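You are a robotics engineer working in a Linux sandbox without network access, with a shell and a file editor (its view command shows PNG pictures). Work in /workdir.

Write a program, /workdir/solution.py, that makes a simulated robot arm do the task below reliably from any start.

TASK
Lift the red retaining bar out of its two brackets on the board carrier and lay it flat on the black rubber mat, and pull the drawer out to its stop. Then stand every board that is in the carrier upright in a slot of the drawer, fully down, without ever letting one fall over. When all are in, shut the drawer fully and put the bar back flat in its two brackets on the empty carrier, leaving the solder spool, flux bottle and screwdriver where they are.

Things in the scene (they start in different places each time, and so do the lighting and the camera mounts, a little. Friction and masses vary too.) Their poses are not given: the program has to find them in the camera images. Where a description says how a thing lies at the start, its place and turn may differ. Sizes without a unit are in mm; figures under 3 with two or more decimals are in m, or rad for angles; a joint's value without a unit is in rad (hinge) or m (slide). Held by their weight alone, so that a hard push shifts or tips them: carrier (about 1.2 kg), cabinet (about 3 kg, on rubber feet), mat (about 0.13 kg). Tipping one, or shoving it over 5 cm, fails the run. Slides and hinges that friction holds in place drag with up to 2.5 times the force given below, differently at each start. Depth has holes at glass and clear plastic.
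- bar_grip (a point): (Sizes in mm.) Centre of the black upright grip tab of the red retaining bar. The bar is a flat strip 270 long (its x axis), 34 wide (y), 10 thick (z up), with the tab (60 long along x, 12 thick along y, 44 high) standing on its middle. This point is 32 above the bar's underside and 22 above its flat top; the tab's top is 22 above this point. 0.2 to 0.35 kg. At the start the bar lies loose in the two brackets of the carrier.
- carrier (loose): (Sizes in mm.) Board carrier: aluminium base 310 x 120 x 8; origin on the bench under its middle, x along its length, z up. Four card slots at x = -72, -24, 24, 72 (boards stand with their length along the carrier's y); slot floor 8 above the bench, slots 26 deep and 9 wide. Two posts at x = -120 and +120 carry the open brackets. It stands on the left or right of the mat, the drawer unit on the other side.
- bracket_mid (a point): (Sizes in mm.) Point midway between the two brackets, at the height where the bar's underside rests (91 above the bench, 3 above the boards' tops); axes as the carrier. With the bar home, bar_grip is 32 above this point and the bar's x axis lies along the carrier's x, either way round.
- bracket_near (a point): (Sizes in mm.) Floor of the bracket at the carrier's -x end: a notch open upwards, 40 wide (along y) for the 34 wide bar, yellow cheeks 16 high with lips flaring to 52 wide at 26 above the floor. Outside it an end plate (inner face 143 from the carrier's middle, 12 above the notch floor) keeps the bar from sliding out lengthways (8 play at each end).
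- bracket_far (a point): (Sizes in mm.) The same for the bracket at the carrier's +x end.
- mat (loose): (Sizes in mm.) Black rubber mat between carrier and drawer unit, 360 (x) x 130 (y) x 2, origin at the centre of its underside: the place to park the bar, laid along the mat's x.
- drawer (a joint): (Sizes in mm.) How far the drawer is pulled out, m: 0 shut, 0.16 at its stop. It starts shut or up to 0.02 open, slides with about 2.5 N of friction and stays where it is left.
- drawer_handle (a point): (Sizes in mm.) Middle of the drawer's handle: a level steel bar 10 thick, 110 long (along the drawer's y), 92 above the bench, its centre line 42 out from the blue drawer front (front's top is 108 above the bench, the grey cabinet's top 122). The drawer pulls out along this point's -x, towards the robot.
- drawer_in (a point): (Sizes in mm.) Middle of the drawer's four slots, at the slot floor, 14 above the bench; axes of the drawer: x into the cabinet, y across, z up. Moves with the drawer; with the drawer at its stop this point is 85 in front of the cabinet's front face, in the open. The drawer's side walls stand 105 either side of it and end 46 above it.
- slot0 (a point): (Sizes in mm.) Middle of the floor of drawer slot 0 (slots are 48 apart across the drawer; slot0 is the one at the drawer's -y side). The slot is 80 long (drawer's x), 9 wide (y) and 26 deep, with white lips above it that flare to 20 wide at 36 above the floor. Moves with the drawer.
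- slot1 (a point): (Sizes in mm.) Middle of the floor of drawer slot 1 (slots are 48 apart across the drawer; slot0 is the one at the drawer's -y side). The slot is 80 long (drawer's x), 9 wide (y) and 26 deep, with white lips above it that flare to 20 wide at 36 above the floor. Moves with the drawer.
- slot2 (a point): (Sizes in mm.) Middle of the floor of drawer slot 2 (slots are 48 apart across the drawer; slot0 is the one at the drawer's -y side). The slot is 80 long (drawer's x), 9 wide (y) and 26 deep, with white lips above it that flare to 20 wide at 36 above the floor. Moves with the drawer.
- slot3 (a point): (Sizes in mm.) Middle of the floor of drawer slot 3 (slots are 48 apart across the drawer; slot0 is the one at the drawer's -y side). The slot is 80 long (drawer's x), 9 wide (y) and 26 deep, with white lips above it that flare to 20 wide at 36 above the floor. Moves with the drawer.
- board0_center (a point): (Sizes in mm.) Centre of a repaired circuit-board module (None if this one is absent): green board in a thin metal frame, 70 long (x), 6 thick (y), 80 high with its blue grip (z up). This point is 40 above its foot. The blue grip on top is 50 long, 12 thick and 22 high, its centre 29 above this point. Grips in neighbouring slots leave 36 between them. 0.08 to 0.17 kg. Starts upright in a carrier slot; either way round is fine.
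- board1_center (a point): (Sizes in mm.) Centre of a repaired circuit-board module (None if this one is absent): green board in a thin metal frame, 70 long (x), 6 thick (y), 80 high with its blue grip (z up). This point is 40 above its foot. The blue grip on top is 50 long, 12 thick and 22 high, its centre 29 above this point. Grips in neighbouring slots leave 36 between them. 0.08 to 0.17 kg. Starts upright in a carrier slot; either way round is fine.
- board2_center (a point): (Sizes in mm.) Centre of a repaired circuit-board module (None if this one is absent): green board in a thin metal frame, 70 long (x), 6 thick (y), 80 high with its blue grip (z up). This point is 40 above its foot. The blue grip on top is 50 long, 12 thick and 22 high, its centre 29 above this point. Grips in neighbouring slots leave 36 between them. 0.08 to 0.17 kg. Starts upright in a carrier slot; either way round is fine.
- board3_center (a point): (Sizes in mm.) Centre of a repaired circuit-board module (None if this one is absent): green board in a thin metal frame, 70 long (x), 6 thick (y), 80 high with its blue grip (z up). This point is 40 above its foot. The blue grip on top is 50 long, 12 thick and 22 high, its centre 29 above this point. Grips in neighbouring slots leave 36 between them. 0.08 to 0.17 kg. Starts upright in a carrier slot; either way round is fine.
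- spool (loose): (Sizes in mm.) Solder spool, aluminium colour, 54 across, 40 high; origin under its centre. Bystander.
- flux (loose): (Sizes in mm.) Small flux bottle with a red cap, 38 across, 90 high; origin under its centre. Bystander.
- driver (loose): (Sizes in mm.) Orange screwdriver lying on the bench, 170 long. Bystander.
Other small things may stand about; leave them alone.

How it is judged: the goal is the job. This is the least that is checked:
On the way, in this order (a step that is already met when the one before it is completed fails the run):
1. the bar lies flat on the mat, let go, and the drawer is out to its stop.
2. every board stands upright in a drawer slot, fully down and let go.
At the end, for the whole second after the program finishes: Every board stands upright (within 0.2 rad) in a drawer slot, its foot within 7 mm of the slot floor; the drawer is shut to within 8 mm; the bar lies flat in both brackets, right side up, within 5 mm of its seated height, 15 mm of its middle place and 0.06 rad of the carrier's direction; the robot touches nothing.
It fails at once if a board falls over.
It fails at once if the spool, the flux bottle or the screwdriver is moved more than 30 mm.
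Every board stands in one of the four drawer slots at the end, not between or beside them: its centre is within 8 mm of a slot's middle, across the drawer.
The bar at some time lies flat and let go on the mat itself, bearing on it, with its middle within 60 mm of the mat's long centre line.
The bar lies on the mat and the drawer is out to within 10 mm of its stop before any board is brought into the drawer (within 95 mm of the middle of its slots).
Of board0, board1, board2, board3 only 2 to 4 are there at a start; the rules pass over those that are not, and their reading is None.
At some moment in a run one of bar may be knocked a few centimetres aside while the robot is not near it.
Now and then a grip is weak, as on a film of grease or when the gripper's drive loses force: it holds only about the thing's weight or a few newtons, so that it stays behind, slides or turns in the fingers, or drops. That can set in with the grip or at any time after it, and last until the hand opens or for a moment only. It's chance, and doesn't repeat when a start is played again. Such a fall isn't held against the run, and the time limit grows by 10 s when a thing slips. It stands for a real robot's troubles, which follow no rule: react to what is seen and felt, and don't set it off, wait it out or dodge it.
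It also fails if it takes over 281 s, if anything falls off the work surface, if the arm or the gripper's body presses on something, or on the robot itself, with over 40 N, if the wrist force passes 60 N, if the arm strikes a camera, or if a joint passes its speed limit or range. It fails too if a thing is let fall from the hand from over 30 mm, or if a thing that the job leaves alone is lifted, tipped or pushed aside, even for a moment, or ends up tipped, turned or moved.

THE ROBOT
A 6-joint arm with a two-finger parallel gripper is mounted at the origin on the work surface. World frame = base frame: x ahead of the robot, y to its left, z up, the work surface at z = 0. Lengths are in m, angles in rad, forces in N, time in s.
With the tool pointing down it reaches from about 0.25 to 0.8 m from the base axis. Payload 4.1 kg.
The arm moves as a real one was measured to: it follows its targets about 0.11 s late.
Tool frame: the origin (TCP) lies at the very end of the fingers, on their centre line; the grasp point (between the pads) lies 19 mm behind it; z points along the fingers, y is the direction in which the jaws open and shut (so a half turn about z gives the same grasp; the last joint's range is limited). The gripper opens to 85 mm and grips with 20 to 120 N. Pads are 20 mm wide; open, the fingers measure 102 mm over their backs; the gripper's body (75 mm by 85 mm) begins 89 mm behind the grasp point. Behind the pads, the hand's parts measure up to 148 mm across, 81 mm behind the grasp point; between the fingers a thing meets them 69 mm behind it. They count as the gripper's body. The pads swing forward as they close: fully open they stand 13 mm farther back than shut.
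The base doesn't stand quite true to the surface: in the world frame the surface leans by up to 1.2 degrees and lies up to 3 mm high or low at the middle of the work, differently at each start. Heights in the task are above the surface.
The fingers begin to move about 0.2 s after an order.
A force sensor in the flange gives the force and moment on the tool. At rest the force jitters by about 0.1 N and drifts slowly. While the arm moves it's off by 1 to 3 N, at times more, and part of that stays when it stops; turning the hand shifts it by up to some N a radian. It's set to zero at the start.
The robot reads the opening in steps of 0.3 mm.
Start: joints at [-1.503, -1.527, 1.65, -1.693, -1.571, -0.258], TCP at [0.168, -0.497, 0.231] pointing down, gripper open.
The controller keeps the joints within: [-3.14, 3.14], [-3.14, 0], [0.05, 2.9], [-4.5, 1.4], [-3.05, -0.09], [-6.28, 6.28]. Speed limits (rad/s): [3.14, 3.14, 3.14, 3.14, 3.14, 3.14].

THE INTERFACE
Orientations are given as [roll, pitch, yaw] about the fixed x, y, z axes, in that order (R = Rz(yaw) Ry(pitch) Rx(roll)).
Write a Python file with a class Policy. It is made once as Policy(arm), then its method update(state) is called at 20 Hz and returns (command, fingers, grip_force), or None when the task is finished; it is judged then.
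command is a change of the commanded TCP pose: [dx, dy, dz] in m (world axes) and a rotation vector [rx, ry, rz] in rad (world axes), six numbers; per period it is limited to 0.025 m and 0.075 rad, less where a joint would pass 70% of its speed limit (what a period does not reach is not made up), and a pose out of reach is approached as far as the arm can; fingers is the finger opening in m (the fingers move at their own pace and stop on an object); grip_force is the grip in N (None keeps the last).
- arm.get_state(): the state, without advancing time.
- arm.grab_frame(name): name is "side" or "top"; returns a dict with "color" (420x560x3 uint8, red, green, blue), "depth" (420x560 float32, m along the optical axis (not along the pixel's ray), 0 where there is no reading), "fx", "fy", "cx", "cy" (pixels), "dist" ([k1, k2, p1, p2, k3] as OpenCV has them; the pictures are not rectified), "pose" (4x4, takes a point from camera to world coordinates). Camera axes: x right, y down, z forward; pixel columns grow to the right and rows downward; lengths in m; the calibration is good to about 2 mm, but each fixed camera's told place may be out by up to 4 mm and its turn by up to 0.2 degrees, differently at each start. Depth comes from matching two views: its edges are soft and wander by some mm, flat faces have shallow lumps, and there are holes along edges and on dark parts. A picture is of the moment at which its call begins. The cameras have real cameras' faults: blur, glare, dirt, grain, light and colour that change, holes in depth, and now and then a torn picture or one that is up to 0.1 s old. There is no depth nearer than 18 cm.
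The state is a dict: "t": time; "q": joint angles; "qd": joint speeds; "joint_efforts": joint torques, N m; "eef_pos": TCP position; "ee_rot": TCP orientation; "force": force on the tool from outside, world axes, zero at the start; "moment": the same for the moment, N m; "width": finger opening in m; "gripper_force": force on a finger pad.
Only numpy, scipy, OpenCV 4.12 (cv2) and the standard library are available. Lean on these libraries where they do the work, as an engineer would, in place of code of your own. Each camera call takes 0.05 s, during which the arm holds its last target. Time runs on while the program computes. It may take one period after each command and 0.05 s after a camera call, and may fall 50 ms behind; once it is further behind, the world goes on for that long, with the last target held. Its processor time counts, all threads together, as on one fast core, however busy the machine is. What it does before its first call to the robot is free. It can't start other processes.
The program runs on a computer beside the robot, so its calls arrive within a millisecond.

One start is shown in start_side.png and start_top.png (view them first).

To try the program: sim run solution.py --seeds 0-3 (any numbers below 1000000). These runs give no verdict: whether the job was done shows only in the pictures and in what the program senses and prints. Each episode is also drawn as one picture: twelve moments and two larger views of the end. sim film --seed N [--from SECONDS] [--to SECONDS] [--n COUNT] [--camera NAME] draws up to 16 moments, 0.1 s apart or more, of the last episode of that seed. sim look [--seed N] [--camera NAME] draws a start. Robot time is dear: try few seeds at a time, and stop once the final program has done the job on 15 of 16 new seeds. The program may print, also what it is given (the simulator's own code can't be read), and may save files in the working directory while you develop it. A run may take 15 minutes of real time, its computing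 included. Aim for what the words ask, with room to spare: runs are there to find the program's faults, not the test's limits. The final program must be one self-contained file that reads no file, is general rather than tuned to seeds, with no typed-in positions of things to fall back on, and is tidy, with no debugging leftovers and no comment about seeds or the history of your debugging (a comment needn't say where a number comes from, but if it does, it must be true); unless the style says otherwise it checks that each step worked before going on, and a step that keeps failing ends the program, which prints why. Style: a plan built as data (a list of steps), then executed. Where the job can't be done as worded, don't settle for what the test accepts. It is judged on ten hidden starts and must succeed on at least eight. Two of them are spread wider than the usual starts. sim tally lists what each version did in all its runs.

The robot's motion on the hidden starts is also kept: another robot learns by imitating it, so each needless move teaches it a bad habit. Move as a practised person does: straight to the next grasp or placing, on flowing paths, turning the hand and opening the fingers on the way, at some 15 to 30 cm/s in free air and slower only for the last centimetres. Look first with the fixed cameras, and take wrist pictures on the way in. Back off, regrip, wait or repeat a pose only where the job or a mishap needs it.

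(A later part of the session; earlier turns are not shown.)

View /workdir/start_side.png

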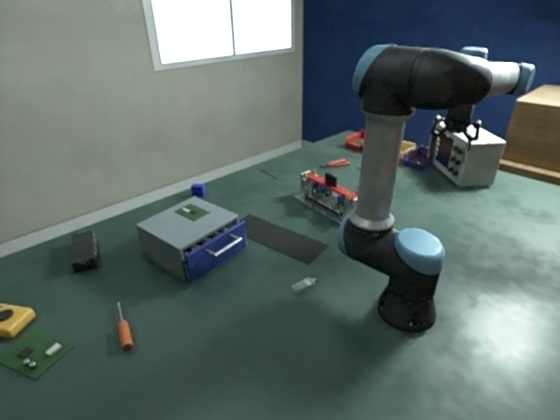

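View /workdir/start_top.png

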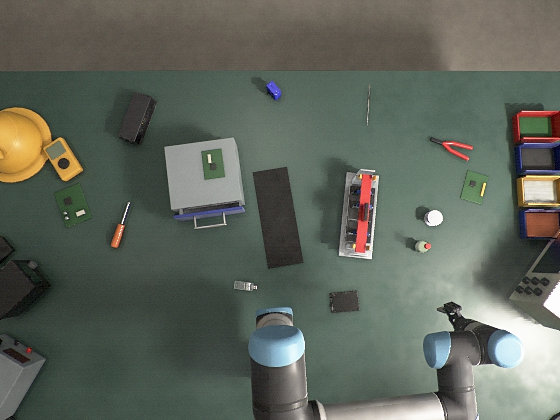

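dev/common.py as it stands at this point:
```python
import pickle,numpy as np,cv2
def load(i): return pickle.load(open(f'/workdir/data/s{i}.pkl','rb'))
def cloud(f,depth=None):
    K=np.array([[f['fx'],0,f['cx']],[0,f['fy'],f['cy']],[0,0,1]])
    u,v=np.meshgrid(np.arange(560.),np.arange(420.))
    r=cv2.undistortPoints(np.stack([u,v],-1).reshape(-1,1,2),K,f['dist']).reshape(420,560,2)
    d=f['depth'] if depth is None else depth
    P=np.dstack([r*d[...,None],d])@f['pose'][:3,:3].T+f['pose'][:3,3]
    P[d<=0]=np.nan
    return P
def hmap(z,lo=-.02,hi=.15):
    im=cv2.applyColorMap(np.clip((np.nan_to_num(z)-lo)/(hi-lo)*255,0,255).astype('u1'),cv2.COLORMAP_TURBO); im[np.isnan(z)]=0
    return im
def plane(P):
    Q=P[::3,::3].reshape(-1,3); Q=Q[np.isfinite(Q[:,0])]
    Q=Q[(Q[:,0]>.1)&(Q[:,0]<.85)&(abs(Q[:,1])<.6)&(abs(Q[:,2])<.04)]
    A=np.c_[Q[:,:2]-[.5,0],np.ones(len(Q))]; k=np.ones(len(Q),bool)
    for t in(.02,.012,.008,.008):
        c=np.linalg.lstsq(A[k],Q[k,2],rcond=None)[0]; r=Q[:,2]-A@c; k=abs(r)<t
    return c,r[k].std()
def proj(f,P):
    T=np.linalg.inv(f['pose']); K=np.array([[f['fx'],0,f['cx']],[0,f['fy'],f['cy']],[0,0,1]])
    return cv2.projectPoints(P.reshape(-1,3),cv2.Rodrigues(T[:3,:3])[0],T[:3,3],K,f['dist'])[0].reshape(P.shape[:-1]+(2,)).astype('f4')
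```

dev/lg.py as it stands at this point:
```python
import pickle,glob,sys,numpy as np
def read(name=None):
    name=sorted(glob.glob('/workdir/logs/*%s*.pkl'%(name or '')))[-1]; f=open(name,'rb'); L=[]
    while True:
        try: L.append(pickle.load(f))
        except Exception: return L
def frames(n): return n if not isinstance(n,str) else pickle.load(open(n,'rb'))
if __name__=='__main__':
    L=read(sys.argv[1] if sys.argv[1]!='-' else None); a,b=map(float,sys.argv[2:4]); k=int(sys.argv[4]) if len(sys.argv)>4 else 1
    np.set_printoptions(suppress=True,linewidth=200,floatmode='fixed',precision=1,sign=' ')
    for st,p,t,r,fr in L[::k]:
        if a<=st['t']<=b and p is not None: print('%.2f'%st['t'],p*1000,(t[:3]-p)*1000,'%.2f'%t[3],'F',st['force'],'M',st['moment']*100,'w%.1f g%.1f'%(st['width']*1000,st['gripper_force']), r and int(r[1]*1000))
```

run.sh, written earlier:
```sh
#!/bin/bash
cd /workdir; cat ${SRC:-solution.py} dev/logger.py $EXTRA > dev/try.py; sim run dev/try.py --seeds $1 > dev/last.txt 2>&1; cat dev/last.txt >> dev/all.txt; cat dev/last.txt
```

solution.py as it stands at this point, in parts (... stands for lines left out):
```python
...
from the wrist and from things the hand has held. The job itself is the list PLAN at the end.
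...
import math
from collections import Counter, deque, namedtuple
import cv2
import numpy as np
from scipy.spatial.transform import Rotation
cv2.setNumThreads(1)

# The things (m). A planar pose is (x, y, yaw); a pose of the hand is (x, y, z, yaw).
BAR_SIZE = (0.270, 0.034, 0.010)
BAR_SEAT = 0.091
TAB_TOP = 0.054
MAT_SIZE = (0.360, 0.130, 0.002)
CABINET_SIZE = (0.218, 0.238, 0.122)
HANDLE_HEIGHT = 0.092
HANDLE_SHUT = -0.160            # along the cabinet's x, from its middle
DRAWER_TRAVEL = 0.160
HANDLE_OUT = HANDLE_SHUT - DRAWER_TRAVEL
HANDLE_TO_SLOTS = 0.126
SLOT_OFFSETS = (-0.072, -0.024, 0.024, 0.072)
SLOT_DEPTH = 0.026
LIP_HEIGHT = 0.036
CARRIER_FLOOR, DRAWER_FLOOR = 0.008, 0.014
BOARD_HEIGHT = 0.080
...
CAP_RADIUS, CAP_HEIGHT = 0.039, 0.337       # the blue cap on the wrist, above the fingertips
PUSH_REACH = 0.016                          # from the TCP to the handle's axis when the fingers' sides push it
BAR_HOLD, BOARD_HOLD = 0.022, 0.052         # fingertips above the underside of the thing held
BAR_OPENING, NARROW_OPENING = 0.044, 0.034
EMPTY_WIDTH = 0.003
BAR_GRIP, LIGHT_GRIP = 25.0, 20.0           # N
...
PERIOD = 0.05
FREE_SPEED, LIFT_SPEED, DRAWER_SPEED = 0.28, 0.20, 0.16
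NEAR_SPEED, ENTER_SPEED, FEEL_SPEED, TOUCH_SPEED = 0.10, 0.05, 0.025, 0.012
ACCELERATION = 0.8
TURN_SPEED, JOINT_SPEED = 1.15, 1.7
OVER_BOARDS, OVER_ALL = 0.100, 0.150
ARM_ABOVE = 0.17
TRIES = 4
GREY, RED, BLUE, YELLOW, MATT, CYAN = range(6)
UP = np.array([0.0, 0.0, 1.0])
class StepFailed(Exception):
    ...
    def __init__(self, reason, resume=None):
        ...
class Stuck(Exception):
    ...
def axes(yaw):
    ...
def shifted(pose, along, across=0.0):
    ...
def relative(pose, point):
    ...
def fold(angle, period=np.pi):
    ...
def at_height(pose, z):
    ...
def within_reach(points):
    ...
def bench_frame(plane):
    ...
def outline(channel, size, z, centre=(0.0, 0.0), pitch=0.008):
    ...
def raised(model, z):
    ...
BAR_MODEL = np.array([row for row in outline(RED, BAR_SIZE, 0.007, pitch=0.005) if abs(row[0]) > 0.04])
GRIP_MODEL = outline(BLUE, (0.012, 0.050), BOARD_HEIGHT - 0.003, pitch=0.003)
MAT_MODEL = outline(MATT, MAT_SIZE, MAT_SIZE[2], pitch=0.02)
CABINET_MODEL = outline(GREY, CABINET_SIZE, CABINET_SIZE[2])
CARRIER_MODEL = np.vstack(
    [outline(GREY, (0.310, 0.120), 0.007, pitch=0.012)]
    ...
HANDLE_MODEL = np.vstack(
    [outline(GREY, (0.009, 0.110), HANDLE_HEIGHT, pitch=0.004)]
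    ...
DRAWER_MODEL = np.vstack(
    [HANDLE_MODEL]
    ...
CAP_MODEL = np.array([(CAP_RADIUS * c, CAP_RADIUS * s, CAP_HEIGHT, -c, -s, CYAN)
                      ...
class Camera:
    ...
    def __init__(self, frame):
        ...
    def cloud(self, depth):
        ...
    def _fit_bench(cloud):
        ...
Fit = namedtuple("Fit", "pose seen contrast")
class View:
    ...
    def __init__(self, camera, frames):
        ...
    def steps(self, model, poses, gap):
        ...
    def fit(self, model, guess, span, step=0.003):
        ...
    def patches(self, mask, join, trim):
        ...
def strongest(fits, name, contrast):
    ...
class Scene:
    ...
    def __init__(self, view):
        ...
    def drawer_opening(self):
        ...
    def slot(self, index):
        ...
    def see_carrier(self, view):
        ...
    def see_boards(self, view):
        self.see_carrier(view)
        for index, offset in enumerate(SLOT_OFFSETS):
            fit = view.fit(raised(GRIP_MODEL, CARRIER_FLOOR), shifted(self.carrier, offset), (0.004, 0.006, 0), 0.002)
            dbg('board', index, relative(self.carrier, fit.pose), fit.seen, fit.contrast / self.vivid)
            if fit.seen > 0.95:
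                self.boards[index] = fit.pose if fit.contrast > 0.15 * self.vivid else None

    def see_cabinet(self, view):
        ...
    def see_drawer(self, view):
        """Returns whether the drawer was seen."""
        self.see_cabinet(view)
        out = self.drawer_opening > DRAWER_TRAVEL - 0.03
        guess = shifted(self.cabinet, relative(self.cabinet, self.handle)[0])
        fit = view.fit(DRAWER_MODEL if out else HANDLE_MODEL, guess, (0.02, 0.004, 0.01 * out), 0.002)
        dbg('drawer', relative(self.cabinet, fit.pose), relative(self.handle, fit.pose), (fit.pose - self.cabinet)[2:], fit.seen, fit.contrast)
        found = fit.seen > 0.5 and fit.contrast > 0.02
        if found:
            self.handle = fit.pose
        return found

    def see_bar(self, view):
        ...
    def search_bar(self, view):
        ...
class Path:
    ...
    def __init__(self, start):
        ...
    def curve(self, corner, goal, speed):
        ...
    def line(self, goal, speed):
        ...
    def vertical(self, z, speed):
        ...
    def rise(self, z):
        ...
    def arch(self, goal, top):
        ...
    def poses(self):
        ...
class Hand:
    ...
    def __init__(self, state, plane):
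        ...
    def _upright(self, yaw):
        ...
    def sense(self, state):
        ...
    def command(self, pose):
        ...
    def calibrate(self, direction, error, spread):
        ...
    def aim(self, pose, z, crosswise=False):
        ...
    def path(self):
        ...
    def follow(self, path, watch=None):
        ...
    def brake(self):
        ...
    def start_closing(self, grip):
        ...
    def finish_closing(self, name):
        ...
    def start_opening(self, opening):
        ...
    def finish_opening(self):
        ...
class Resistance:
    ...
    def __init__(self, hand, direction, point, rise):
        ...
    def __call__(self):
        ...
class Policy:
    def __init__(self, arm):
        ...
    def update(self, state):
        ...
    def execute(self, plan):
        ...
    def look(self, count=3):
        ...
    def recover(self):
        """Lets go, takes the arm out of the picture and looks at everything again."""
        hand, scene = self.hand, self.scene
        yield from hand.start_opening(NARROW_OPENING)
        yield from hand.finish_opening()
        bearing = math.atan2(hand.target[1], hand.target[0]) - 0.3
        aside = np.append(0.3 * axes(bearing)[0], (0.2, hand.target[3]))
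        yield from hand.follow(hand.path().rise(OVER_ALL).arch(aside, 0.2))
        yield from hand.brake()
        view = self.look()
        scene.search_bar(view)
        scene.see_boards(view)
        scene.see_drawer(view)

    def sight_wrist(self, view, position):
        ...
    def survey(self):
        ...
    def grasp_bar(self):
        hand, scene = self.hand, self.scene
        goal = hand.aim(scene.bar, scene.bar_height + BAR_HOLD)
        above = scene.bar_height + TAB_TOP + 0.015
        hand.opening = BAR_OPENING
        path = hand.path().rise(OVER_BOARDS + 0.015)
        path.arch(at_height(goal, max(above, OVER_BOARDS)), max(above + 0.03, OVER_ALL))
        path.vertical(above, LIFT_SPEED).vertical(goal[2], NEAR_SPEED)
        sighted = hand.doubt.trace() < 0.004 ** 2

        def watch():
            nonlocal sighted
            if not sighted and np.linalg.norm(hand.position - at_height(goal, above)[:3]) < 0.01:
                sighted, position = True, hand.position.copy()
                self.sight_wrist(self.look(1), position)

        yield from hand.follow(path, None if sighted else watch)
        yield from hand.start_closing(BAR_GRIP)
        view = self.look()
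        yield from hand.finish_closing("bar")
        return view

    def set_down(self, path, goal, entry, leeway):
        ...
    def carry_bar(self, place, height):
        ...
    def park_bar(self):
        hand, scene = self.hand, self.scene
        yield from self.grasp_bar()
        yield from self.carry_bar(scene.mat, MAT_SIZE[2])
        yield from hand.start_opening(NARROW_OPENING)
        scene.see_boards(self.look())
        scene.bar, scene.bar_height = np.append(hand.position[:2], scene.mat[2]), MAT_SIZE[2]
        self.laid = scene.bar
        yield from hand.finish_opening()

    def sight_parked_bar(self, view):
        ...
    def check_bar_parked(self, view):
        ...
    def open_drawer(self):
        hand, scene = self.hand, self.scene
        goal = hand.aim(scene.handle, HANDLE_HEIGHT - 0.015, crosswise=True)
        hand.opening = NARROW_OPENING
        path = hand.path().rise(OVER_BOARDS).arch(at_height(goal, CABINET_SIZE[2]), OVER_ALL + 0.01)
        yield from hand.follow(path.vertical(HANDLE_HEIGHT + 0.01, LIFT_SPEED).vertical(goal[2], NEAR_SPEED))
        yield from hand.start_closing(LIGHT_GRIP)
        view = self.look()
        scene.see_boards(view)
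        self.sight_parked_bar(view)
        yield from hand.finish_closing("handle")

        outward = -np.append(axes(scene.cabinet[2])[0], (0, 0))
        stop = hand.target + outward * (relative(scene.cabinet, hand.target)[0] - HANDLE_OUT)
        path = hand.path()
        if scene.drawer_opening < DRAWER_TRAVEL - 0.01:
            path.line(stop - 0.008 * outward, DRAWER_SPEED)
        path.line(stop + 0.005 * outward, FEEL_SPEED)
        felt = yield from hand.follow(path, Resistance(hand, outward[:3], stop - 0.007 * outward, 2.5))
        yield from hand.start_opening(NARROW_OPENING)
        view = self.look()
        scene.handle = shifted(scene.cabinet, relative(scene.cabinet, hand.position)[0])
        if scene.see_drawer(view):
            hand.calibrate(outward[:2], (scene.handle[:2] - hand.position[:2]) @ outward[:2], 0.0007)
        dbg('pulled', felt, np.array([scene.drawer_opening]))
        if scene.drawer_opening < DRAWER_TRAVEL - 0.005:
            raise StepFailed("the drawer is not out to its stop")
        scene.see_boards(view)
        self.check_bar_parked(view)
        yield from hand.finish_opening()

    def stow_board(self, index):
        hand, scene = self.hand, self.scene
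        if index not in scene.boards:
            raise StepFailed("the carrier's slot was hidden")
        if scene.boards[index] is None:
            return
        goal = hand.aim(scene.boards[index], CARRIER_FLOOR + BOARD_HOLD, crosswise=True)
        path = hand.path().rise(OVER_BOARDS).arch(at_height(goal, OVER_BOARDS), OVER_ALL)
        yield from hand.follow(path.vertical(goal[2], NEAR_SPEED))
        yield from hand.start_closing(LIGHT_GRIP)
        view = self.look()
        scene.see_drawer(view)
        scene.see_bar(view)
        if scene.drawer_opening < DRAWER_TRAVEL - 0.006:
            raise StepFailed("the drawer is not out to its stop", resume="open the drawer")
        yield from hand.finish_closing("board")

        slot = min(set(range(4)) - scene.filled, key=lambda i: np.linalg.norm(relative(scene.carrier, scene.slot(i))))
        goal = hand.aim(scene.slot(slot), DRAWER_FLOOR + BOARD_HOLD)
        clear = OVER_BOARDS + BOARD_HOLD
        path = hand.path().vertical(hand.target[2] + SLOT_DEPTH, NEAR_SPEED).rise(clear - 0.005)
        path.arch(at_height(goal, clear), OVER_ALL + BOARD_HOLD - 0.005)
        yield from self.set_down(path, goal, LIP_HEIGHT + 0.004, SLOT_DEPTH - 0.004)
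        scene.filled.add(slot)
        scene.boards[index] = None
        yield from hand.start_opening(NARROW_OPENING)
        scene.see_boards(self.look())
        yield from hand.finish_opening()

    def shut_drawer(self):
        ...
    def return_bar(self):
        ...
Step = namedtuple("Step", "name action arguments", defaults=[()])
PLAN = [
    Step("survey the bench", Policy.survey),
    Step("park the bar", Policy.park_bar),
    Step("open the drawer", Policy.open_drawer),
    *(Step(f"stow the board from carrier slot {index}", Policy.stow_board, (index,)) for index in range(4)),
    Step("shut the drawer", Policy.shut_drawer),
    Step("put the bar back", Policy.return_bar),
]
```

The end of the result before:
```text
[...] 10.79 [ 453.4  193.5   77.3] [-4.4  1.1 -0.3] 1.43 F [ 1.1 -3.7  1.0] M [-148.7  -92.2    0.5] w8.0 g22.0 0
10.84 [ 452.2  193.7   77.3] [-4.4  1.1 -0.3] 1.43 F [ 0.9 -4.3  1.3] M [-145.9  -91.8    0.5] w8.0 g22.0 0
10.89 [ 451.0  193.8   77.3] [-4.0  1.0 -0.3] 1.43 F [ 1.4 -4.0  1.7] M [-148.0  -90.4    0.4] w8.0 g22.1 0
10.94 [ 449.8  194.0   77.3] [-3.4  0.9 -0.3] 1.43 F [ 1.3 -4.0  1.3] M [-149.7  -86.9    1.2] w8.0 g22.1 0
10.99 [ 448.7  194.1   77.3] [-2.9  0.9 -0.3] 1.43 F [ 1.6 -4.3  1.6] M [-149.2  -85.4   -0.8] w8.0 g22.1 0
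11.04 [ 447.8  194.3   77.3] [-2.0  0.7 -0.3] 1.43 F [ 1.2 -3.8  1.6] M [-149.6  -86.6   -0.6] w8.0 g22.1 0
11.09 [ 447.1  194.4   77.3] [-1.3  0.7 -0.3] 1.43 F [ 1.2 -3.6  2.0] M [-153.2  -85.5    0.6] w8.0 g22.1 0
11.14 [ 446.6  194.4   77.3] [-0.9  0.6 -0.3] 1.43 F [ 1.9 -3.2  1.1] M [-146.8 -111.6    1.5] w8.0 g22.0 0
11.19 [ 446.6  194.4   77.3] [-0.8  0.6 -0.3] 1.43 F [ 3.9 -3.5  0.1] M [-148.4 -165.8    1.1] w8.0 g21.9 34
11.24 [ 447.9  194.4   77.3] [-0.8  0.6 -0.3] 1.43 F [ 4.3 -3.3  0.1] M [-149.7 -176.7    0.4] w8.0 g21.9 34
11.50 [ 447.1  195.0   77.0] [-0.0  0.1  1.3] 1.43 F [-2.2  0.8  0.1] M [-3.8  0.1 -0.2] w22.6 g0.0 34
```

```bash
cd /workdir; cat > dev/t6.py <<'E'
import sys; sys.path.insert(0,'/workdir')
from common import *; import solution as S
S.dbg=lambda *a:0
for i in range(12):
    st,fr=load(i); cam=S.Camera(fr['top'][0]); v=S.View(cam,fr['top']); sc=S.Scene(v); M=S.CABINET_MODEL; o=[]
    for ax,sg in((0,-1),(0,1),(1,-1),(1,1)):
        m=M[M[:,3+ax]*sg<-.9]; f=v.fit(m,sc.cabinet,(.005*(ax==0),.005*(ax==1),0),.001); o.append('%.1f(%.2f)'%(S.relative(sc.cabinet,f.pose)[ax]*1000,f.contrast))
    print(i,'front back right left',o,'han',(S.relative(sc.cabinet,sc.handle)*1000).round(1),sc.cabinet.round(2))
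E
python3 dev/t6.py
```

```text
0 front back right left ['0.0(0.30)', '0.0(0.24)', '-1.0(0.09)', '1.6(0.20)'] han [-168.     0.5] [0.68 0.42 0.06]
1 front back right left ['-1.0(0.32)', '1.4(0.26)', '-0.4(0.13)', '0.6(0.26)'] han [-178.5   -1.2] [ 0.63 -0.2  -0.03]
2 front back right left ['-1.0(0.35)', '1.0(0.23)', '-2.6(0.33)', '5.8(0.31)'] han [-169.7    3.7] [ 0.77  0.14 -0.14]
3 front back right left ['-0.6(0.37)', '0.6(0.24)', '-1.4(0.27)', '1.4(0.34)'] han [-174.3   -1.2] [ 0.65 -0.2  -0.1 ]
4 front back right left ['-0.4(0.22)', '0.4(0.24)', '-2.0(0.08)', '1.4(0.30)'] han [-179.7   -0. ] [ 0.7   0.31 -0.1 ]
5 front back right left ['-1.0(0.40)', '1.0(0.34)', '-0.4(0.26)', '0.4(0.37)'] han [-167.5   -0.8] [ 0.69 -0.24 -0.14]
6 front back right left ['-0.6(0.31)', '0.6(0.23)', '-1.6(0.08)', '1.4(0.28)'] han [-172.3   -0.3] [ 0.69  0.28 -0.05]
7 front back right left ['0.0(0.40)', '0.6(0.26)', '-0.6(0.29)', '0.6(0.36)'] han [-164.8   -0.8] [ 0.65 -0.12  0.1 ]
8 front back right left ['-0.4(0.28)', '0.0(0.16)', '-6.2(0.09)', '2.4(0.22)'] han [-168.5    0.3] [ 0.74  0.25 -0.05]
9 front back right left ['0.0(0.36)', '1.0(0.39)', '-0.6(0.23)', '0.4(0.37)'] han [-162.5   -1.7] [ 0.64 -0.29  0.12]
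10 front back right left ['0.0(0.28)', '0.0(0.22)', '-1.4(0.10)', '1.0(0.28)'] han [-164.5   -0.5] [0.69 0.35 0.1 ]
11 front back right left ['-0.6(0.24)', '0.6(0.16)', '-6.2(0.03)', '0.4(0.28)'] han [-164.5   -0.3] [ 0.61  0.22 -0.11]
```

```bash
cd /workdir; python3 - <<'E'
s=open('solution.py').read()
def rep(a,b):
    global s
    assert s.count(a)==1,(s.count(a),a); s=s.replace(a,b)
rep('(0.218, 0.238, 0.122)','(0.219, 0.240, 0.122)')
rep('HANDLE_SHUT = -0.160','HANDLE_SHUT = -0.161')
rep('(0.02, 0.004, 0.01 * out)','(0.02, 0.006, 0.01 * out)')
rep('stop + 0.005 * outward','stop + 0.007 * outward')
rep('''        self.see_carrier(view)
        for index''','''        self.see_carrier(view)
        if np.linalg.norm(relative(self.carrier, self.bar)) < 0.06:
            return
        for index''')
rep('''        scene.see_boards(self.look())
        scene.bar, scene.bar_height = np.append(hand.position[:2], scene.mat[2]), MAT_SIZE[2]
        self.laid = scene.bar
''','''        view = self.look()
        scene.bar, scene.bar_height = np.append(hand.position[:2], scene.mat[2]), MAT_SIZE[2]
        self.laid = scene.bar
        scene.see_boards(view)
''')
open('solution.py','w').write(s)
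E
rm logs/*; dev/run.sh 2-5 | grep -v ' board [0-3] '
```

```text
seed 2: ran (49.79 s, 0.54 s of it while the program computed)
  peaks (forces smoothed over 0.04 s; joint_speed as a share of its limit): {'wrist_N': 18.79, 'joint_speed': 0.24}
  printed:
    log /workdir/logs/1799216722908200132
    0.00 STEP survey the bench
    0.36 STEP park the bar
    2.41 cap [5.5, -4.2] 0.18
    2.41 calibrate [1.0, 0.0] [5.5] total [4.8, -0.0]
    2.41 calibrate [0.0, 1.0] [-4.2] total [4.8, -3.6]
    'park the bar' did not work: the bar slipped out of the fingers. Trying again.
    6.36 cabinet [0.0, 0.0] [-3.0] 1.0
    6.36 drawer [-169.5, 2.5] [0.3, -0.2] [0.0] 1.0 0.32
    6.36 STEP park the bar
    11.58 landed True [-0.2, -0.1, 0.3] 2.82
    11.83 STEP open the drawer
    14.38 bar [0.5, 3.8] [0.0] 1.0 0.91
    14.38 calibrate [-0.03, 1.0] [3.8] total [4.7, -0.3]
    16.55 cabinet [-1.2, 0.0] [0.0] 1.0
    16.55 drawer [-322.9, 2.3] [0.9, 2.3] [2.6] 0.7 0.42
    16.55 calibrate [-0.99, 0.14] [-0.9] total [5.4, -0.3]
    16.55 pulled True [161.9]
    16.55 bar [0.0, 0.0] [0.0] 1.0 0.93
    16.85 STEP stow the board from carrier slot 0
    19.60 cabinet [0.0, 0.0] [0.0] 1.0
    19.60 drawer [-322.6, 2.9] [0.3, 0.6] [-0.4] 1.0 0.35
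    19.60 bar [0.0, 0.0] [0.0] 1.0 0.89
    23.82 landed True [0.4, -0.0, -0.2] 0.42
    24.07 STEP stow the board from carrier slot 1
    26.68 cabinet [0.0, 0.0] [0.0] 1.0
    26.68 drawer [-322.6, 2.8] [-0.0, -0.1] [2.2] 1.0 0.27
    26.68 bar [0.0, 0.0] [0.0] 1.0 0.89
    30.94 landed True [0.2, -0.0, 0.2] 0.48
    31.19 STEP stow the board from carrier slot 2
    31.19 STEP stow the board from carrier slot 3
    33.94 cabinet [-0.5, 0.5] [-6.0] 1.0
    33.94 drawer [-322.2, 0.8] [-0.0, 0.4] [6.5] 1.0 0.24
    33.94 bar [0.0, 0.0] [0.0] 1.0 0.83
    38.44 landed True [0.2, 0.0, 0.3] 1.21
    38.69 STEP shut the drawer
    41.64 cabinet [0.7, -0.5] [4.5] 0.82
    41.64 pushed True [1.0]
    41.64 bar [0.0, 0.0] [0.0] 1.0 0.93
    41.64 STEP put the bar back
    44.59 cabinet [0.0, 0.0] [3.0] 1.0
    44.59 drawer [-161.7, 2.8] [0.3, 2.3] [0.0] 1.0 0.3
    47.14 landed True [0.2, -0.2, -0.2] -2.03
    48.29 bar [0.3, 1.4] [-13.3] 0.38 0.95
    48.29 cabinet [0.0, 0.0] [0.0] 1.0
    48.29 drawer [-161.4, 2.8] [0.3, 0.0] [0.0] 1.0 0.27
    Done.
seed 3: ran (52.53 s, 0.33 s of it while the program computed)
  peaks (forces smoothed over 0.04 s; joint_speed as a share of its limit): {'wrist_N': 27.16, 'joint_speed': 0.27}
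  printed:
    log /workdir/logs/1799216722407338206
    0.00 STEP survey the bench
    0.38 STEP park the bar
    3.73 cap [2.3, -2.5] 0.24
    3.73 calibrate [1.0, 0.0] [2.3] total [2.0, -0.0]
    3.73 calibrate [0.0, 1.0] [-2.5] total [2.0, -2.2]
    7.43 landed True [-0.2, -0.0, -0.3] 1.25
    7.68 STEP open the drawer
    10.38 bar [-0.5, -0.0] [2.3] 1.0 0.86
    10.38 calibrate [-0.03, 1.0] [-0.0] total [2.0, -2.2]
    12.39 cabinet [-1.2, 0.0] [-3.0] 1.0
    12.39 drawer [-322.3, -1.2] [-0.3, -0.2] [3.9] 0.7 0.4
    12.39 calibrate [-0.99, 0.1] [0.3] total [1.7, -2.2]
    12.39 pulled True [161.3]
    12.39 bar [-0.0, -0.2] [-1.5] 1.0 0.87
    12.66 STEP stow the board from carrier slot 0
    15.11 cabinet [0.0, 0.0] [0.0] 1.0
    15.11 drawer [-322.0, -1.7] [0.3, -0.5] [7.4] 1.0 0.35
    15.11 bar [0.7, 0.2] [0.8] 0.5 0.79
    19.36 landed True [0.4, -0.1, -0.8] -1.98
    19.61 STEP stow the board from carrier slot 1
    22.21 cabinet [0.0, 0.0] [0.0] 1.0
    22.21 drawer [-322.0, -1.7] [-0.0, -0.0] [7.4] 1.0 0.33
    22.21 bar [0.0, 0.0] [0.0] 0.39 0.73
    26.51 landed True [0.2, -0.0, -0.5] -1.73
    26.76 STEP stow the board from carrier slot 2
    29.41 cabinet [0.0, 0.0] [0.0] 1.0
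    29.41 drawer [-322.0, -1.7] [-0.0, 0.0] [9.1] 1.0 0.3
    29.41 bar [3.5, 3.5] [-21.9] 0.12 0.5
    33.81 landed True [0.2, -0.1, -0.9] -2.51
    34.06 STEP stow the board from carrier slot 3
    36.81 cabinet [0.0, 0.0] [0.0] 1.0
    36.81 drawer [-322.0, -1.5] [-0.0, 0.2] [8.2] 1.0 0.28
    36.81 bar [56.7, -62.9] [417.5] 0.5 0.0
    41.33 landed True [0.1, -0.0, -1.0] -2.18
    41.58 STEP shut the drawer
    44.58 cabinet [0.0, 0.0] [0.0] 0.87
    44.58 pushed True [-0.1]
    44.58 bar [-52.5, -3.5] [0.0] 1.0 0.97
    44.58 STEP put the bar back
    47.33 cabinet [0.5, -0.0] [0.0] 1.0
    47.33 drawer [-161.9, -2.0] [-0.5, -2.0] [0.0] 1.0 0.26
    49.93 landed True [0.2, 0.0, 0.2] 0.54
    51.08 bar [0.2, -1.9] [3.0] 0.42 0.81
    51.08 cabinet [0.0, 0.0] [3.0] 1.0
    51.08 drawer [-161.9, -1.5] [0.0, -0.0] [0.0] 1.0 0.26
    Done.
seed 4: ran (46.63 s, 0.48 s of it while the program computed)
  peaks (forces smoothed over 0.04 s; joint_speed as a share of its limit): {'wrist_N': 14.13, 'joint_speed': 0.25}
  printed:
    log /workdir/logs/1799216722588777690
    0.00 STEP survey the bench
    0.53 STEP park the bar
    2.48 cap [-3.5, -3.7] 0.18
    2.48 calibrate [1.0, 0.0] [-3.5] total [-3.0, 0.0]
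    2.48 calibrate [0.0, 1.0] [-3.7] total [-3.0, -3.2]
    'park the bar' did not work: the bar slipped out of the fingers. Trying again.
    6.43 cabinet [0.0, 0.0] [0.0] 1.0
    6.43 drawer [-179.3, 0.0] [0.0, 0.0] [0.0] 1.0 0.28
    6.43 STEP park the bar
    12.23 landed True [-0.0, 0.0, 0.3] 0.9
    12.48 STEP open the drawer
    15.18 bar [0.5, 1.5] [-3.0] 1.0 0.95
    15.18 calibrate [0.04, 1.0] [1.5] total [-2.9, -1.9]
    17.23 cabinet [-1.8, -0.0] [0.0] 1.0
    17.23 drawer [-321.3, 0.0] [1.5, 0.0] [1.7] 0.61 0.41
    17.23 calibrate [-0.99, 0.1] [-1.5] total [-1.6, -2.0]
    17.23 pulled True [160.3]
    17.23 bar [0.0, 0.0] [0.0] 1.0 0.95
    17.48 STEP stow the board from carrier slot 0
    17.48 STEP stow the board from carrier slot 1
    17.48 STEP stow the board from carrier slot 2
    20.93 cabinet [0.0, 0.5] [-4.5] 1.0
    20.93 drawer [-321.3, -1.5] [-0.0, 0.4] [5.6] 1.0 0.3
    20.93 bar [0.2, 0.2] [1.5] 1.0 0.88
    25.73 landed True [0.4, 0.1, -0.0] 0.69
    25.98 STEP stow the board from carrier slot 3
    29.23 cabinet [0.0, 0.0] [0.0] 1.0
    29.23 drawer [-321.3, -1.7] [-0.0, -0.2] [7.4] 1.0 0.29
    29.23 bar [0.0, 0.0] [0.0] 1.0 0.89
    34.24 landed True [0.1, 0.0, 0.1] 1.28
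    34.49 STEP shut the drawer
    37.49 cabinet [0.5, -0.5] [7.5] 0.84
    37.49 pushed True [-0.2]
    37.49 bar [-0.2, -0.2] [-1.5] 1.0 0.95
    37.49 STEP put the bar back
    40.81 cabinet [-0.5, 0.5] [0.0] 1.0
    40.81 drawer [-161.2, 0.8] [-0.8, 1.3] [0.0] 1.0 0.15
    43.96 landed True [0.2, -0.2, -0.2] -1.79
    45.11 bar [-1.1, 2.4] [-16.8] 0.33 0.95
    45.11 cabinet [-0.0, -0.5] [-3.0] 1.0
    45.11 drawer [-160.8, 0.5] [0.3, -0.3] [0.0] 1.0 0.26
    Done.
seed 5: ran (38.22 s, 0.67 s of it while the program computed)
  peaks (forces smoothed over 0.04 s; joint_speed as a share of its limit): {'wrist_N': 12.33, 'joint_speed': 0.49}
  printed:
    log /workdir/logs/1799216723002079994
    0.00 STEP survey the bench
    0.40 STEP park the bar
    3.75 cap [0.0, -1.2] 0.25
    3.75 calibrate [1.0, 0.0] [0.0] total [0.0, 0.0]
    3.75 calibrate [0.0, 1.0] [-1.2] total [-0.0, -1.0]
    7.40 landed True [-0.2, 0.1, 0.1] 1.73
    7.65 STEP open the drawer
    10.15 bar [-1.2, 1.5] [0.0] 1.0 0.85
    10.15 calibrate [-0.03, 1.0] [1.5] total [-0.0, 0.3]
    12.11 cabinet [-0.5, 0.0] [-7.5] 1.0
    12.11 drawer [-320.3, -1.7] [0.0, 0.7] [6.5] 0.7 0.35
    12.11 calibrate [-0.99, 0.14] [-0.0] total [-0.0, 0.3]
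    12.11 pulled True [159.3]
    12.11 bar [0.4, -0.0] [0.0] 1.0 0.84
    12.37 STEP stow the board from carrier slot 0
    12.37 STEP stow the board from carrier slot 1
    12.37 STEP stow the board from carrier slot 2
    15.02 cabinet [0.0, 0.0] [0.0] 1.0
    15.02 drawer [-321.1, -2.3] [-0.8, -0.6] [10.0] 1.0 0.34
    15.02 bar [-0.1, -0.7] [6.4] 0.5 0.85
    19.20 landed True [0.3, -0.2, 0.4] 1.32
    19.45 STEP stow the board from carrier slot 3
    22.05 cabinet [0.0, 0.0] [0.0] 1.0
    22.05 drawer [-321.1, -2.3] [0.0, 0.0] [10.0] 1.0 0.31
    22.05 bar [0.2, -0.2] [1.5] 0.5 0.86
    26.28 landed True [0.3, -0.2, 0.4] 0.93
    26.53 STEP shut the drawer
    29.63 cabinet [0.0, -0.5] [9.0] 0.87
    29.63 pushed True [-1.9]
    29.63 bar [76.3, -22.4] [-14.1] 1.0 0.82
    29.63 STEP put the bar back
    32.78 cabinet [-0.5, 0.7] [-10.5] 0.84
    32.78 drawer [-161.0, -2.0] [-2.5, 0.4] [0.0] 1.0 0.21
    35.53 landed True [0.2, 0.1, -0.2] 0.5
    36.68 bar [0.6, -0.9] [11.8] 0.39 0.96
    36.68 cabinet [0.0, -0.5] [4.5] 1.0
    36.68 drawer [-161.0, -1.2] [0.0, -0.4] [0.0] 1.0 0.21
    Done.
seed 2 drawn, picture: /workdir/pics/film_20_2.png
seed 3 drawn, picture: /workdir/pics/film_20_3.png
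seed 4 drawn, picture: /workdir/pics/film_20_4.png
seed 5 drawn, picture: /workdir/pics/film_20_5.png
4 run
```

View /workdir/pics/film_20_3.png

```bash
cd /workdir; python3 dev/lg.py 200132 3.4 4.3; echo; python3 dev/lg.py 777690 3.4 4.3; echo;  python3 dev/lg.py 338206 5 5.7; python3 dev/lg.py 338206 18.2 19.7; sim tally | tail -3
```

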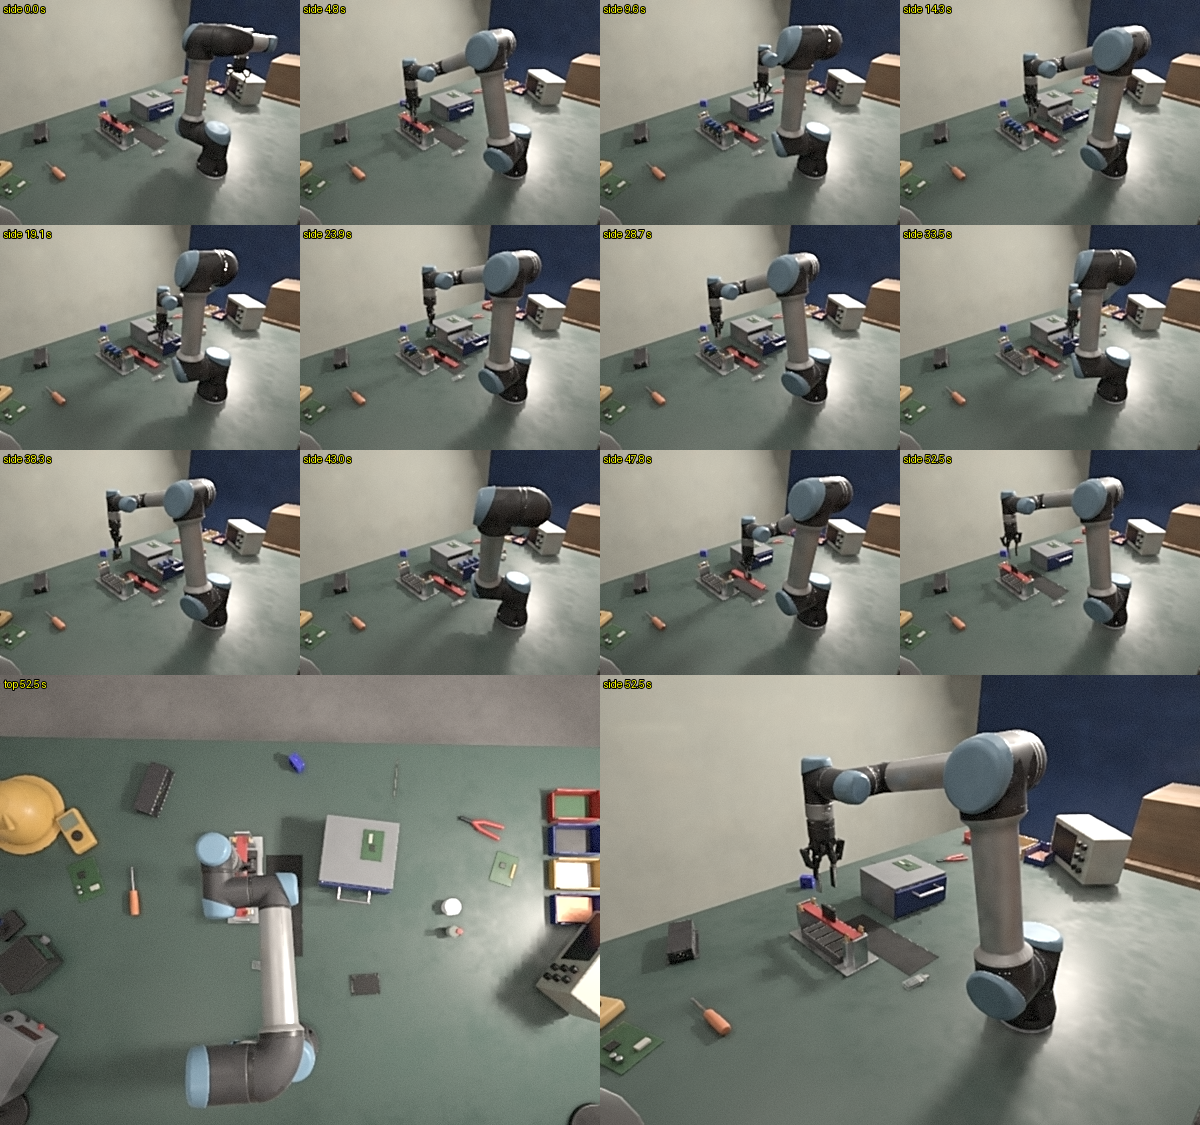

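```text
3.41 [ 537.5 -285.8  113.0] [ 0.0  0.0 -0.0] -0.12 F [ 0.3  0.9  0.5] M [-3.8  2.1  0.4] w23.1 g0.0 0
3.46 [ 537.5 -285.9  113.1] [-0.0  0.1 -0.1] -0.12 F [-0.6  0.1  0.7] M [-16.2  13.4   1.5] w15.7 g0.0 0
3.51 [ 537.6 -286.0  113.2] [-0.1  0.2 -0.2] -0.12 F [-0.2 -0.8  0.8] M [-51.6  13.2 -12.0] w10.8 g26.7 0
3.56 [ 537.6 -286.0  113.2] [-0.0  0.2  1.1] -0.12 F [-0.1 -1.0  2.0] M [-38.9   6.1 -10.4] w10.8 g26.9 0
3.61 [ 537.5 -286.0  113.2] [-0.0  0.2  3.7] -0.12 F [ 0.6 -1.2  0.6] M [-52.3 -12.6 -11.7] w10.8 g26.7 0
3.66 [ 537.4 -285.9  113.5] [ 0.1  0.1  8.3] -0.12 F [-0.3 -1.0 -2.6] M [-57.6   8.4 -12.6] w10.8 g26.4 0
3.71 [ 537.3 -285.9  114.8] [  0.2   0.1  13.8] -0.12 F [-0.4 -0.7 -2.5] M [-61.6   5.8 -12.7] w10.8 g25.5 0
3.76 [ 537.2 -285.9  117.7] [  0.3   0.1  19.6] -0.12 F [-1.2 -0.6 -1.4] M [-68.4   9.9 -12.4] w11.6 g8.9 0
3.81 [ 537.2 -285.9  122.4] [  0.3   0.2  22.9] -0.12 F [-0.9  0.2 -1.5] M [-67.3   7.5 -10.8] w11.6 g8.0 0
3.86 [ 537.3 -286.0  128.9] [  0.1   1.7  22.8] -0.12 F [-0.2 -0.8 -0.9] M [-53.9   7.8  -7.3] w11.6 g6.9 0
3.91 [ 537.4 -285.9  136.5] [-0.4  6.2 20.9] -0.12 F [-0.4  0.7 -0.2] M [-43.7   4.4  -7.5] w11.3 g7.6 0
3.96 [ 537.5 -285.3  143.9] [-1.1 13.3 18.4] -0.11 F [-0.2 -0.6 -0.8] M [-44.1   3.4  -4.7] w10.8 g9.6 0
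4.01 [ 537.3 -283.1  150.5] [-0.9 11.1 11.8] -0.11 F [ 0.8  0.0 -0.2] M [-22.2  -0.2  -1.4] w1.5 g0.0 0
4.06 [ 537.0 -278.7  156.2] [-0.6  6.7  6.1] -0.11 F [ 0.8  1.7  0.2] M [ 5.3  2.5 -2.2] w0.0 g0.0 0
4.11 [ 536.9 -275.1  160.0] [-0.5  3.1  2.4] -0.11 F [-0.1  2.0  1.4] M [ 9.9  1.9  0.5] w0.0 g0.0 0
4.16 [ 536.7 -273.2  161.6] [-0.3  1.2  0.7] -0.11 F [-1.0  1.2  0.4] M [ 4.3  2.3 -0.9] w0.0 g0.0 0
4.21 [ 536.6 -272.5  162.2] [-0.2  0.5  0.2] -0.11 F [-0.9  1.7  0.6] M [ 0.7  0.3 -0.7] w0.0 g0.0 34
4.26 [ 536.5 -272.2  162.3] [-0.1  0.2  0.0] -0.11 F [-0.1  1.0  0.3] M [-2.7  0.3 -0.4] w0.0 g0.0 34

3.43 [ 513.7 -300.1  113.0] [ 0.0  0.0 -0.0] -0.13 F [ 3.8 -0.9  0.4] M [ -2.9 -13.1   2.6] w30.6 g0.0 0
3.48 [ 513.7 -300.1  113.0] [ 0.0 -0.0  0.0] -0.13 F [ 3.8 -0.8  0.6] M [ -3.1 -13.4   3.0] w23.1 g0.0 0
3.53 [ 513.7 -300.1  113.0] [ 0.0 -0.0  0.0] -0.13 F [ 3.7 -0.8  0.8] M [ -3.3 -13.5   3.3] w15.7 g0.0 0
3.58 [ 513.8 -300.2  113.2] [-0.1  0.1 -0.2] -0.13 F [ 3.6 -0.4  0.5] M [10.7 -7.5  2.6] w10.8 g26.7 0
3.63 [ 513.8 -300.1  113.2] [-0.1  0.0  1.2] -0.13 F [ 4.2 -0.9  1.9] M [  2.6 -12.9   3.2] w10.8 g27.1 0
3.68 [ 513.7 -300.1  113.2] [-0.1  0.0  3.8] -0.13 F [ 4.8 -1.0  0.1] M [ -9.5 -27.9   1.7] w10.8 g26.9 0
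3.73 [ 513.6 -300.0  113.4] [ 0.1 -0.1  8.4] -0.13 F [ 4.0 -0.8 -1.8] M [  2.1 -14.0   2.4] w10.8 g26.6 0
3.78 [ 513.5 -299.9  114.7] [ 0.2 -0.2 13.9] -0.13 F [ 4.1 -0.3 -2.3] M [ -5.0 -15.8   2.1] w10.8 g25.7 0
3.83 [ 513.4 -299.9  117.6] [ 0.2 -0.2 19.7] -0.13 F [ 3.9 -0.6 -2.4] M [ -8.1 -13.7   3.3] w10.8 g24.3 0
3.88 [ 513.4 -299.9  122.3] [ 0.2 -0.2 22.6] -0.13 F [ 3.4 -1.0 -3.9] M [ -7.4 -13.4   4.2] w10.5 g24.3 0
3.93 [ 513.5 -299.9  128.8] [  0.9   1.1  22.2] -0.13 F [ 3.7 -1.3 -1.9] M [ -5.6 -11.4   3.9] w10.3 g24.3 0
3.98 [ 513.6 -300.0  136.2] [  2.8   5.1  20.3] -0.13 F [ 4.0 -1.3 -1.6] M [ -4.2 -14.2   2.9] w10.0 g24.4 0
4.03 [ 514.0 -299.6  143.4] [  6.1  11.5  17.8] -0.12 F [ 3.2 -1.9 -1.8] M [-23.3  -5.3   1.5] w9.5 g24.3 0
4.08 [ 515.1 -297.9  149.8] [  5.0   9.7  11.4] -0.12 F [ 2.7 -2.0 -0.6] M [-5.3 -6.7  3.2] w2.8 g0.0 0
4.13 [ 517.1 -294.1  155.3] [ 2.9  5.9  5.9] -0.12 F [ 4.3 -1.2  0.4] M [  4.1 -18.8   4.2] w0.0 g0.0 0
4.18 [ 519.0 -290.9  159.0] [ 1.1  2.7  2.3] -0.12 F [ 3.8 -1.2  1.0] M [  9.3 -20.2   5.3] w0.0 g0.0 0
4.23 [ 519.7 -289.2  160.5] [ 0.3  1.1  0.7] -0.12 F [ 4.6 -0.9  0.2] M [  3.4 -18.8   3.0] w0.0 g0.0 0
4.28 [ 520.0 -288.5  161.0] [ 0.1  0.4  0.2] -0.12 F [ 4.1 -1.5 -0.6] M [ -1.0 -14.9   2.9] w0.0 g0.0 34

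5.03 [ 563.3  191.4  114.6] [  0.4   0.1  14.2] 0.02 F [-1.3 -0.2 -5.6] M [-1.7  5.5  0.2] w10.8 g26.7 0
5.08 [ 563.2  191.3  117.5] [  0.4   0.1  20.2] 0.02 F [-0.9 -0.6 -5.3] M [-4.5  5.3 -1.5] w10.8 g26.7 0
5.13 [ 563.2  191.3  122.2] [  0.4   0.1  23.5] 0.02 F [-1.1 -0.2 -6.2] M [-2.4  5.1  0.2] w10.8 g26.7 0
5.18 [ 563.2  191.3  128.8] [-0.5 -1.4 23.5] 0.02 F [-1.7 -0.4 -5.5] M [-0.9  7.5 -0.4] w10.8 g26.7 0
5.23 [ 563.4  191.3  136.5] [-3.2 -5.4 21.5] 0.02 F [-1.4 -0.1 -4.2] M [ 5.0  2.6  1.9] w10.8 g26.7 0
5.28 [ 563.2  190.7  144.1] [ -7.3 -11.7  18.8] 0.02 F [-0.2  0.7 -4.5] M [17.2 -5.7  0.1] w10.8 g26.7 0
5.33 [ 561.9  188.7  150.8] [-11.8 -18.8  15.8] 0.02 F [-0.4  1.7 -4.2] M [25.7 -7.3  0.7] w10.8 g26.7 0
5.38 [ 559.2  184.6  156.5] [-16.1 -25.7  12.7] 0.02 F [ 0.2  1.0 -3.5] M [26.4 -9.7 -0.5] w10.8 g26.7 0
5.43 [ 555.2  178.0  161.4] [-19.4 -30.9   9.4] 0.02 F [-0.2  2.0 -3.1] M [ 23.8 -10.3   0.1] w10.8 g26.7 0
5.48 [ 549.8  169.2  165.3] [-21.4 -33.9   6.4] 0.02 F [-1.0  0.8 -3.4] M [17.6 -5.8 -1.7] w10.8 g26.7 0
5.53 [ 543.4  158.9  168.1] [-22.4 -35.4   3.9] 0.02 F [-1.4  1.0 -3.4] M [ 9.3  0.9  1.5] w10.8 g26.7 0
5.58 [ 536.4  147.7  170.0] [-22.8 -35.9   1.9] 0.02 F [-0.9  0.3 -4.0] M [ 3.1  2.6 -0.0] w10.8 g26.7 0
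5.63 [ 529.2  136.1  171.1] [-23.0 -36.1   0.2] 0.02 F [-1.2 -0.2 -3.8] M [-0.2  5.0 -0.6] w10.8 g26.7 0
5.68 [ 521.8  124.4  171.5] [-23.0 -36.2  -1.5] 0.02 F [-2.0 -0.0 -3.6] M [-1.4  5.9 -1.4] w10.8 g26.7 0
18.21 [ 460.2 -106.3  114.8] [  0.1  -0.1 -13.2] -3.24 F [ 0.2 -2.7 -1.8] M [-5.2  3.7  1.5] w10.8 g22.2 0
18.26 [ 460.2 -106.3  109.2] [  0.2  -0.1 -10.1] -3.24 F [ 0.1 -2.4 -2.3] M [-5.8  3.6  2.1] w10.8 g22.2 0
18.31 [ 460.2 -106.3  105.2] [ 0.2 -0.1 -8.6] -3.24 F [ 0.1 -2.2 -1.8] M [-6.9  2.1  3.6] w10.8 g22.2 0
18.36 [ 460.2 -106.3  102.1] [ 0.2 -0.1 -8.0] -3.24 F [ 0.1 -2.0 -1.2] M [-3.7  4.1  2.2] w10.8 g22.2 0
18.41 [ 460.3 -106.3   99.4] [ 0.1 -0.1 -7.8] -3.24 F [-0.5 -3.3 -1.8] M [-5.7  2.3  2.8] w10.8 g22.2 0
18.46 [ 460.3 -106.4   96.8] [ 0.1 -0.0 -7.7] -3.24 F [-0.3 -2.3 -1.8] M [-4.1  2.1  3.2] w10.8 g22.2 0
18.51 [ 460.3 -106.4   94.3] [ 0.1 -0.0 -7.7] -3.24 F [ 0.4 -3.3 -0.9] M [-5.9  2.5  2.5] w10.8 g22.2 0
18.56 [ 460.3 -106.4   91.8] [ 0.1 -0.0 -7.7] -3.24 F [-0.3 -2.2 -1.2] M [-0.0  3.0  1.6] w10.8 g22.2 0
18.61 [ 460.3 -106.3   89.3] [ 0.0 -0.1 -7.7] -3.24 F [ 0.2 -1.1 -1.2] M [20.1 -0.3 -0.2] w10.8 g22.2 0
18.66 [ 460.3 -106.3   86.8] [ 0.0 -0.1 -7.7] -3.24 F [-0.7 -1.1 -1.3] M [19.8  2.8 -0.7] w10.8 g22.2 0
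18.71 [ 460.3 -106.3   84.3] [ 0.0 -0.1 -7.7] -3.24 F [-0.5 -1.2 -1.6] M [20.7 -0.1 -0.6] w10.8 g22.2 0
18.76 [ 460.3 -106.3   81.8] [ 0.0 -0.1 -7.7] -3.24 F [-0.5 -1.5 -1.6] M [ 22.0   1.9   0.8] w10.8 g22.2 0
18.81 [ 460.3 -106.3   79.3] [ 0.0 -0.1 -7.7] -3.24 F [ 0.2 -1.4 -1.5] M [22.7 -0.9 -0.0] w10.8 g22.2 0
18.86 [ 460.3 -106.3   76.8] [ 0.0 -0.1 -7.3] -3.24 F [-0.4 -0.9 -1.4] M [ 23.3   1.7   0.0] w10.8 g22.2 0
18.91 [ 460.3 -106.3   74.3] [ 0.0 -0.1 -6.1] -3.24 F [ 0.2 -1.8 -0.9] M [ 24.3   0.9   0.7] w10.8 g22.2 0
18.96 [ 460.3 -106.3   71.9] [ 0.1 -0.1 -4.3] -3.24 F [-0.1 -1.7 -1.4] M [ 20.5   0.8   0.2] w10.8 g22.2 0
19.01 [ 460.3 -106.3   70.1] [ 0.0 -0.1 -3.1] -3.24 F [-0.8 -2.2 -1.8] M [13.8  1.9 -1.0] w10.8 g22.2 0
19.06 [ 460.2 -106.3   68.7] [ 0.1 -0.1 -2.3] -3.24 F [-0.2 -2.3 -1.2] M [ 14.8   1.4   0.7] w10.8 g22.2 0
19.11 [ 460.3 -106.3   67.8] [ 0.1 -0.1 -1.9] -3.24 F [-0.5 -1.6 -1.2] M [ 16.3   1.2   0.1] w10.8 g22.2 0
19.16 [ 460.3 -106.3   67.1] [ 0.1 -0.1 -1.8] -3.24 F [-0.5 -2.0 -1.8] M [17.3  1.5 -0.0] w10.8 g22.2 0
19.21 [ 460.3 -106.3   66.4] [ 0.1 -0.1 -1.8] -3.24 F [-0.2 -1.8 -1.1] M [ 19.6   1.0   0.8] w10.8 g22.2 0
19.26 [ 460.3 -106.3   65.8] [ 0.1 -0.1 -1.8] -3.24 F [-1.0 -1.9  0.5] M [22.0 -0.3 -0.9] w10.8 g22.3 0
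19.31 [ 460.5 -106.4   65.5] [ 0.0  0.0  0.0] -3.24 F [-2.9 -0.7 11.5] M [65.0 70.3 -1.8] w10.8 g23.5 0
19.36 [ 460.7 -106.5   65.2] [-0.2  0.1  0.3] -3.24 F [-3.1 -0.9 10.3] M [65.7 60.0 -2.4] w10.8 g23.4 34
19.41 [ 460.9 -106.4   65.7] [-0.3 -0.0 -0.2] -3.24 F [-1.2 -1.3  7.5] M [46.3  9.6 -2.5] w10.8 g23.1 34
19.61 [ 460.6 -106.4   65.6] [-0.1 -0.0  1.2] -3.24 F [-0.9 -2.7 -0.6] M [-3.8  5.0  1.8] w16.7 g0.0 34
19.66 [ 460.5 -106.4   65.6] [ 0.0 -0.0  3.9] -3.24 F [-0.7 -2.8 -0.8] M [-4.1  3.1  3.8] w24.2 g0.0 34
version 5, dev/try.py: 2 runs, on seeds 1-2; peak wrist force 20 N, highest fall 0 mm, largest shift of a thing to be left alone 0 mm
version 6, dev/try.py: 4 runs, on seeds 2-5; peak wrist force 27 N, highest fall 0 mm, largest shift of a thing to be left alone 0 mm
The program as it stands hasn't run.
```

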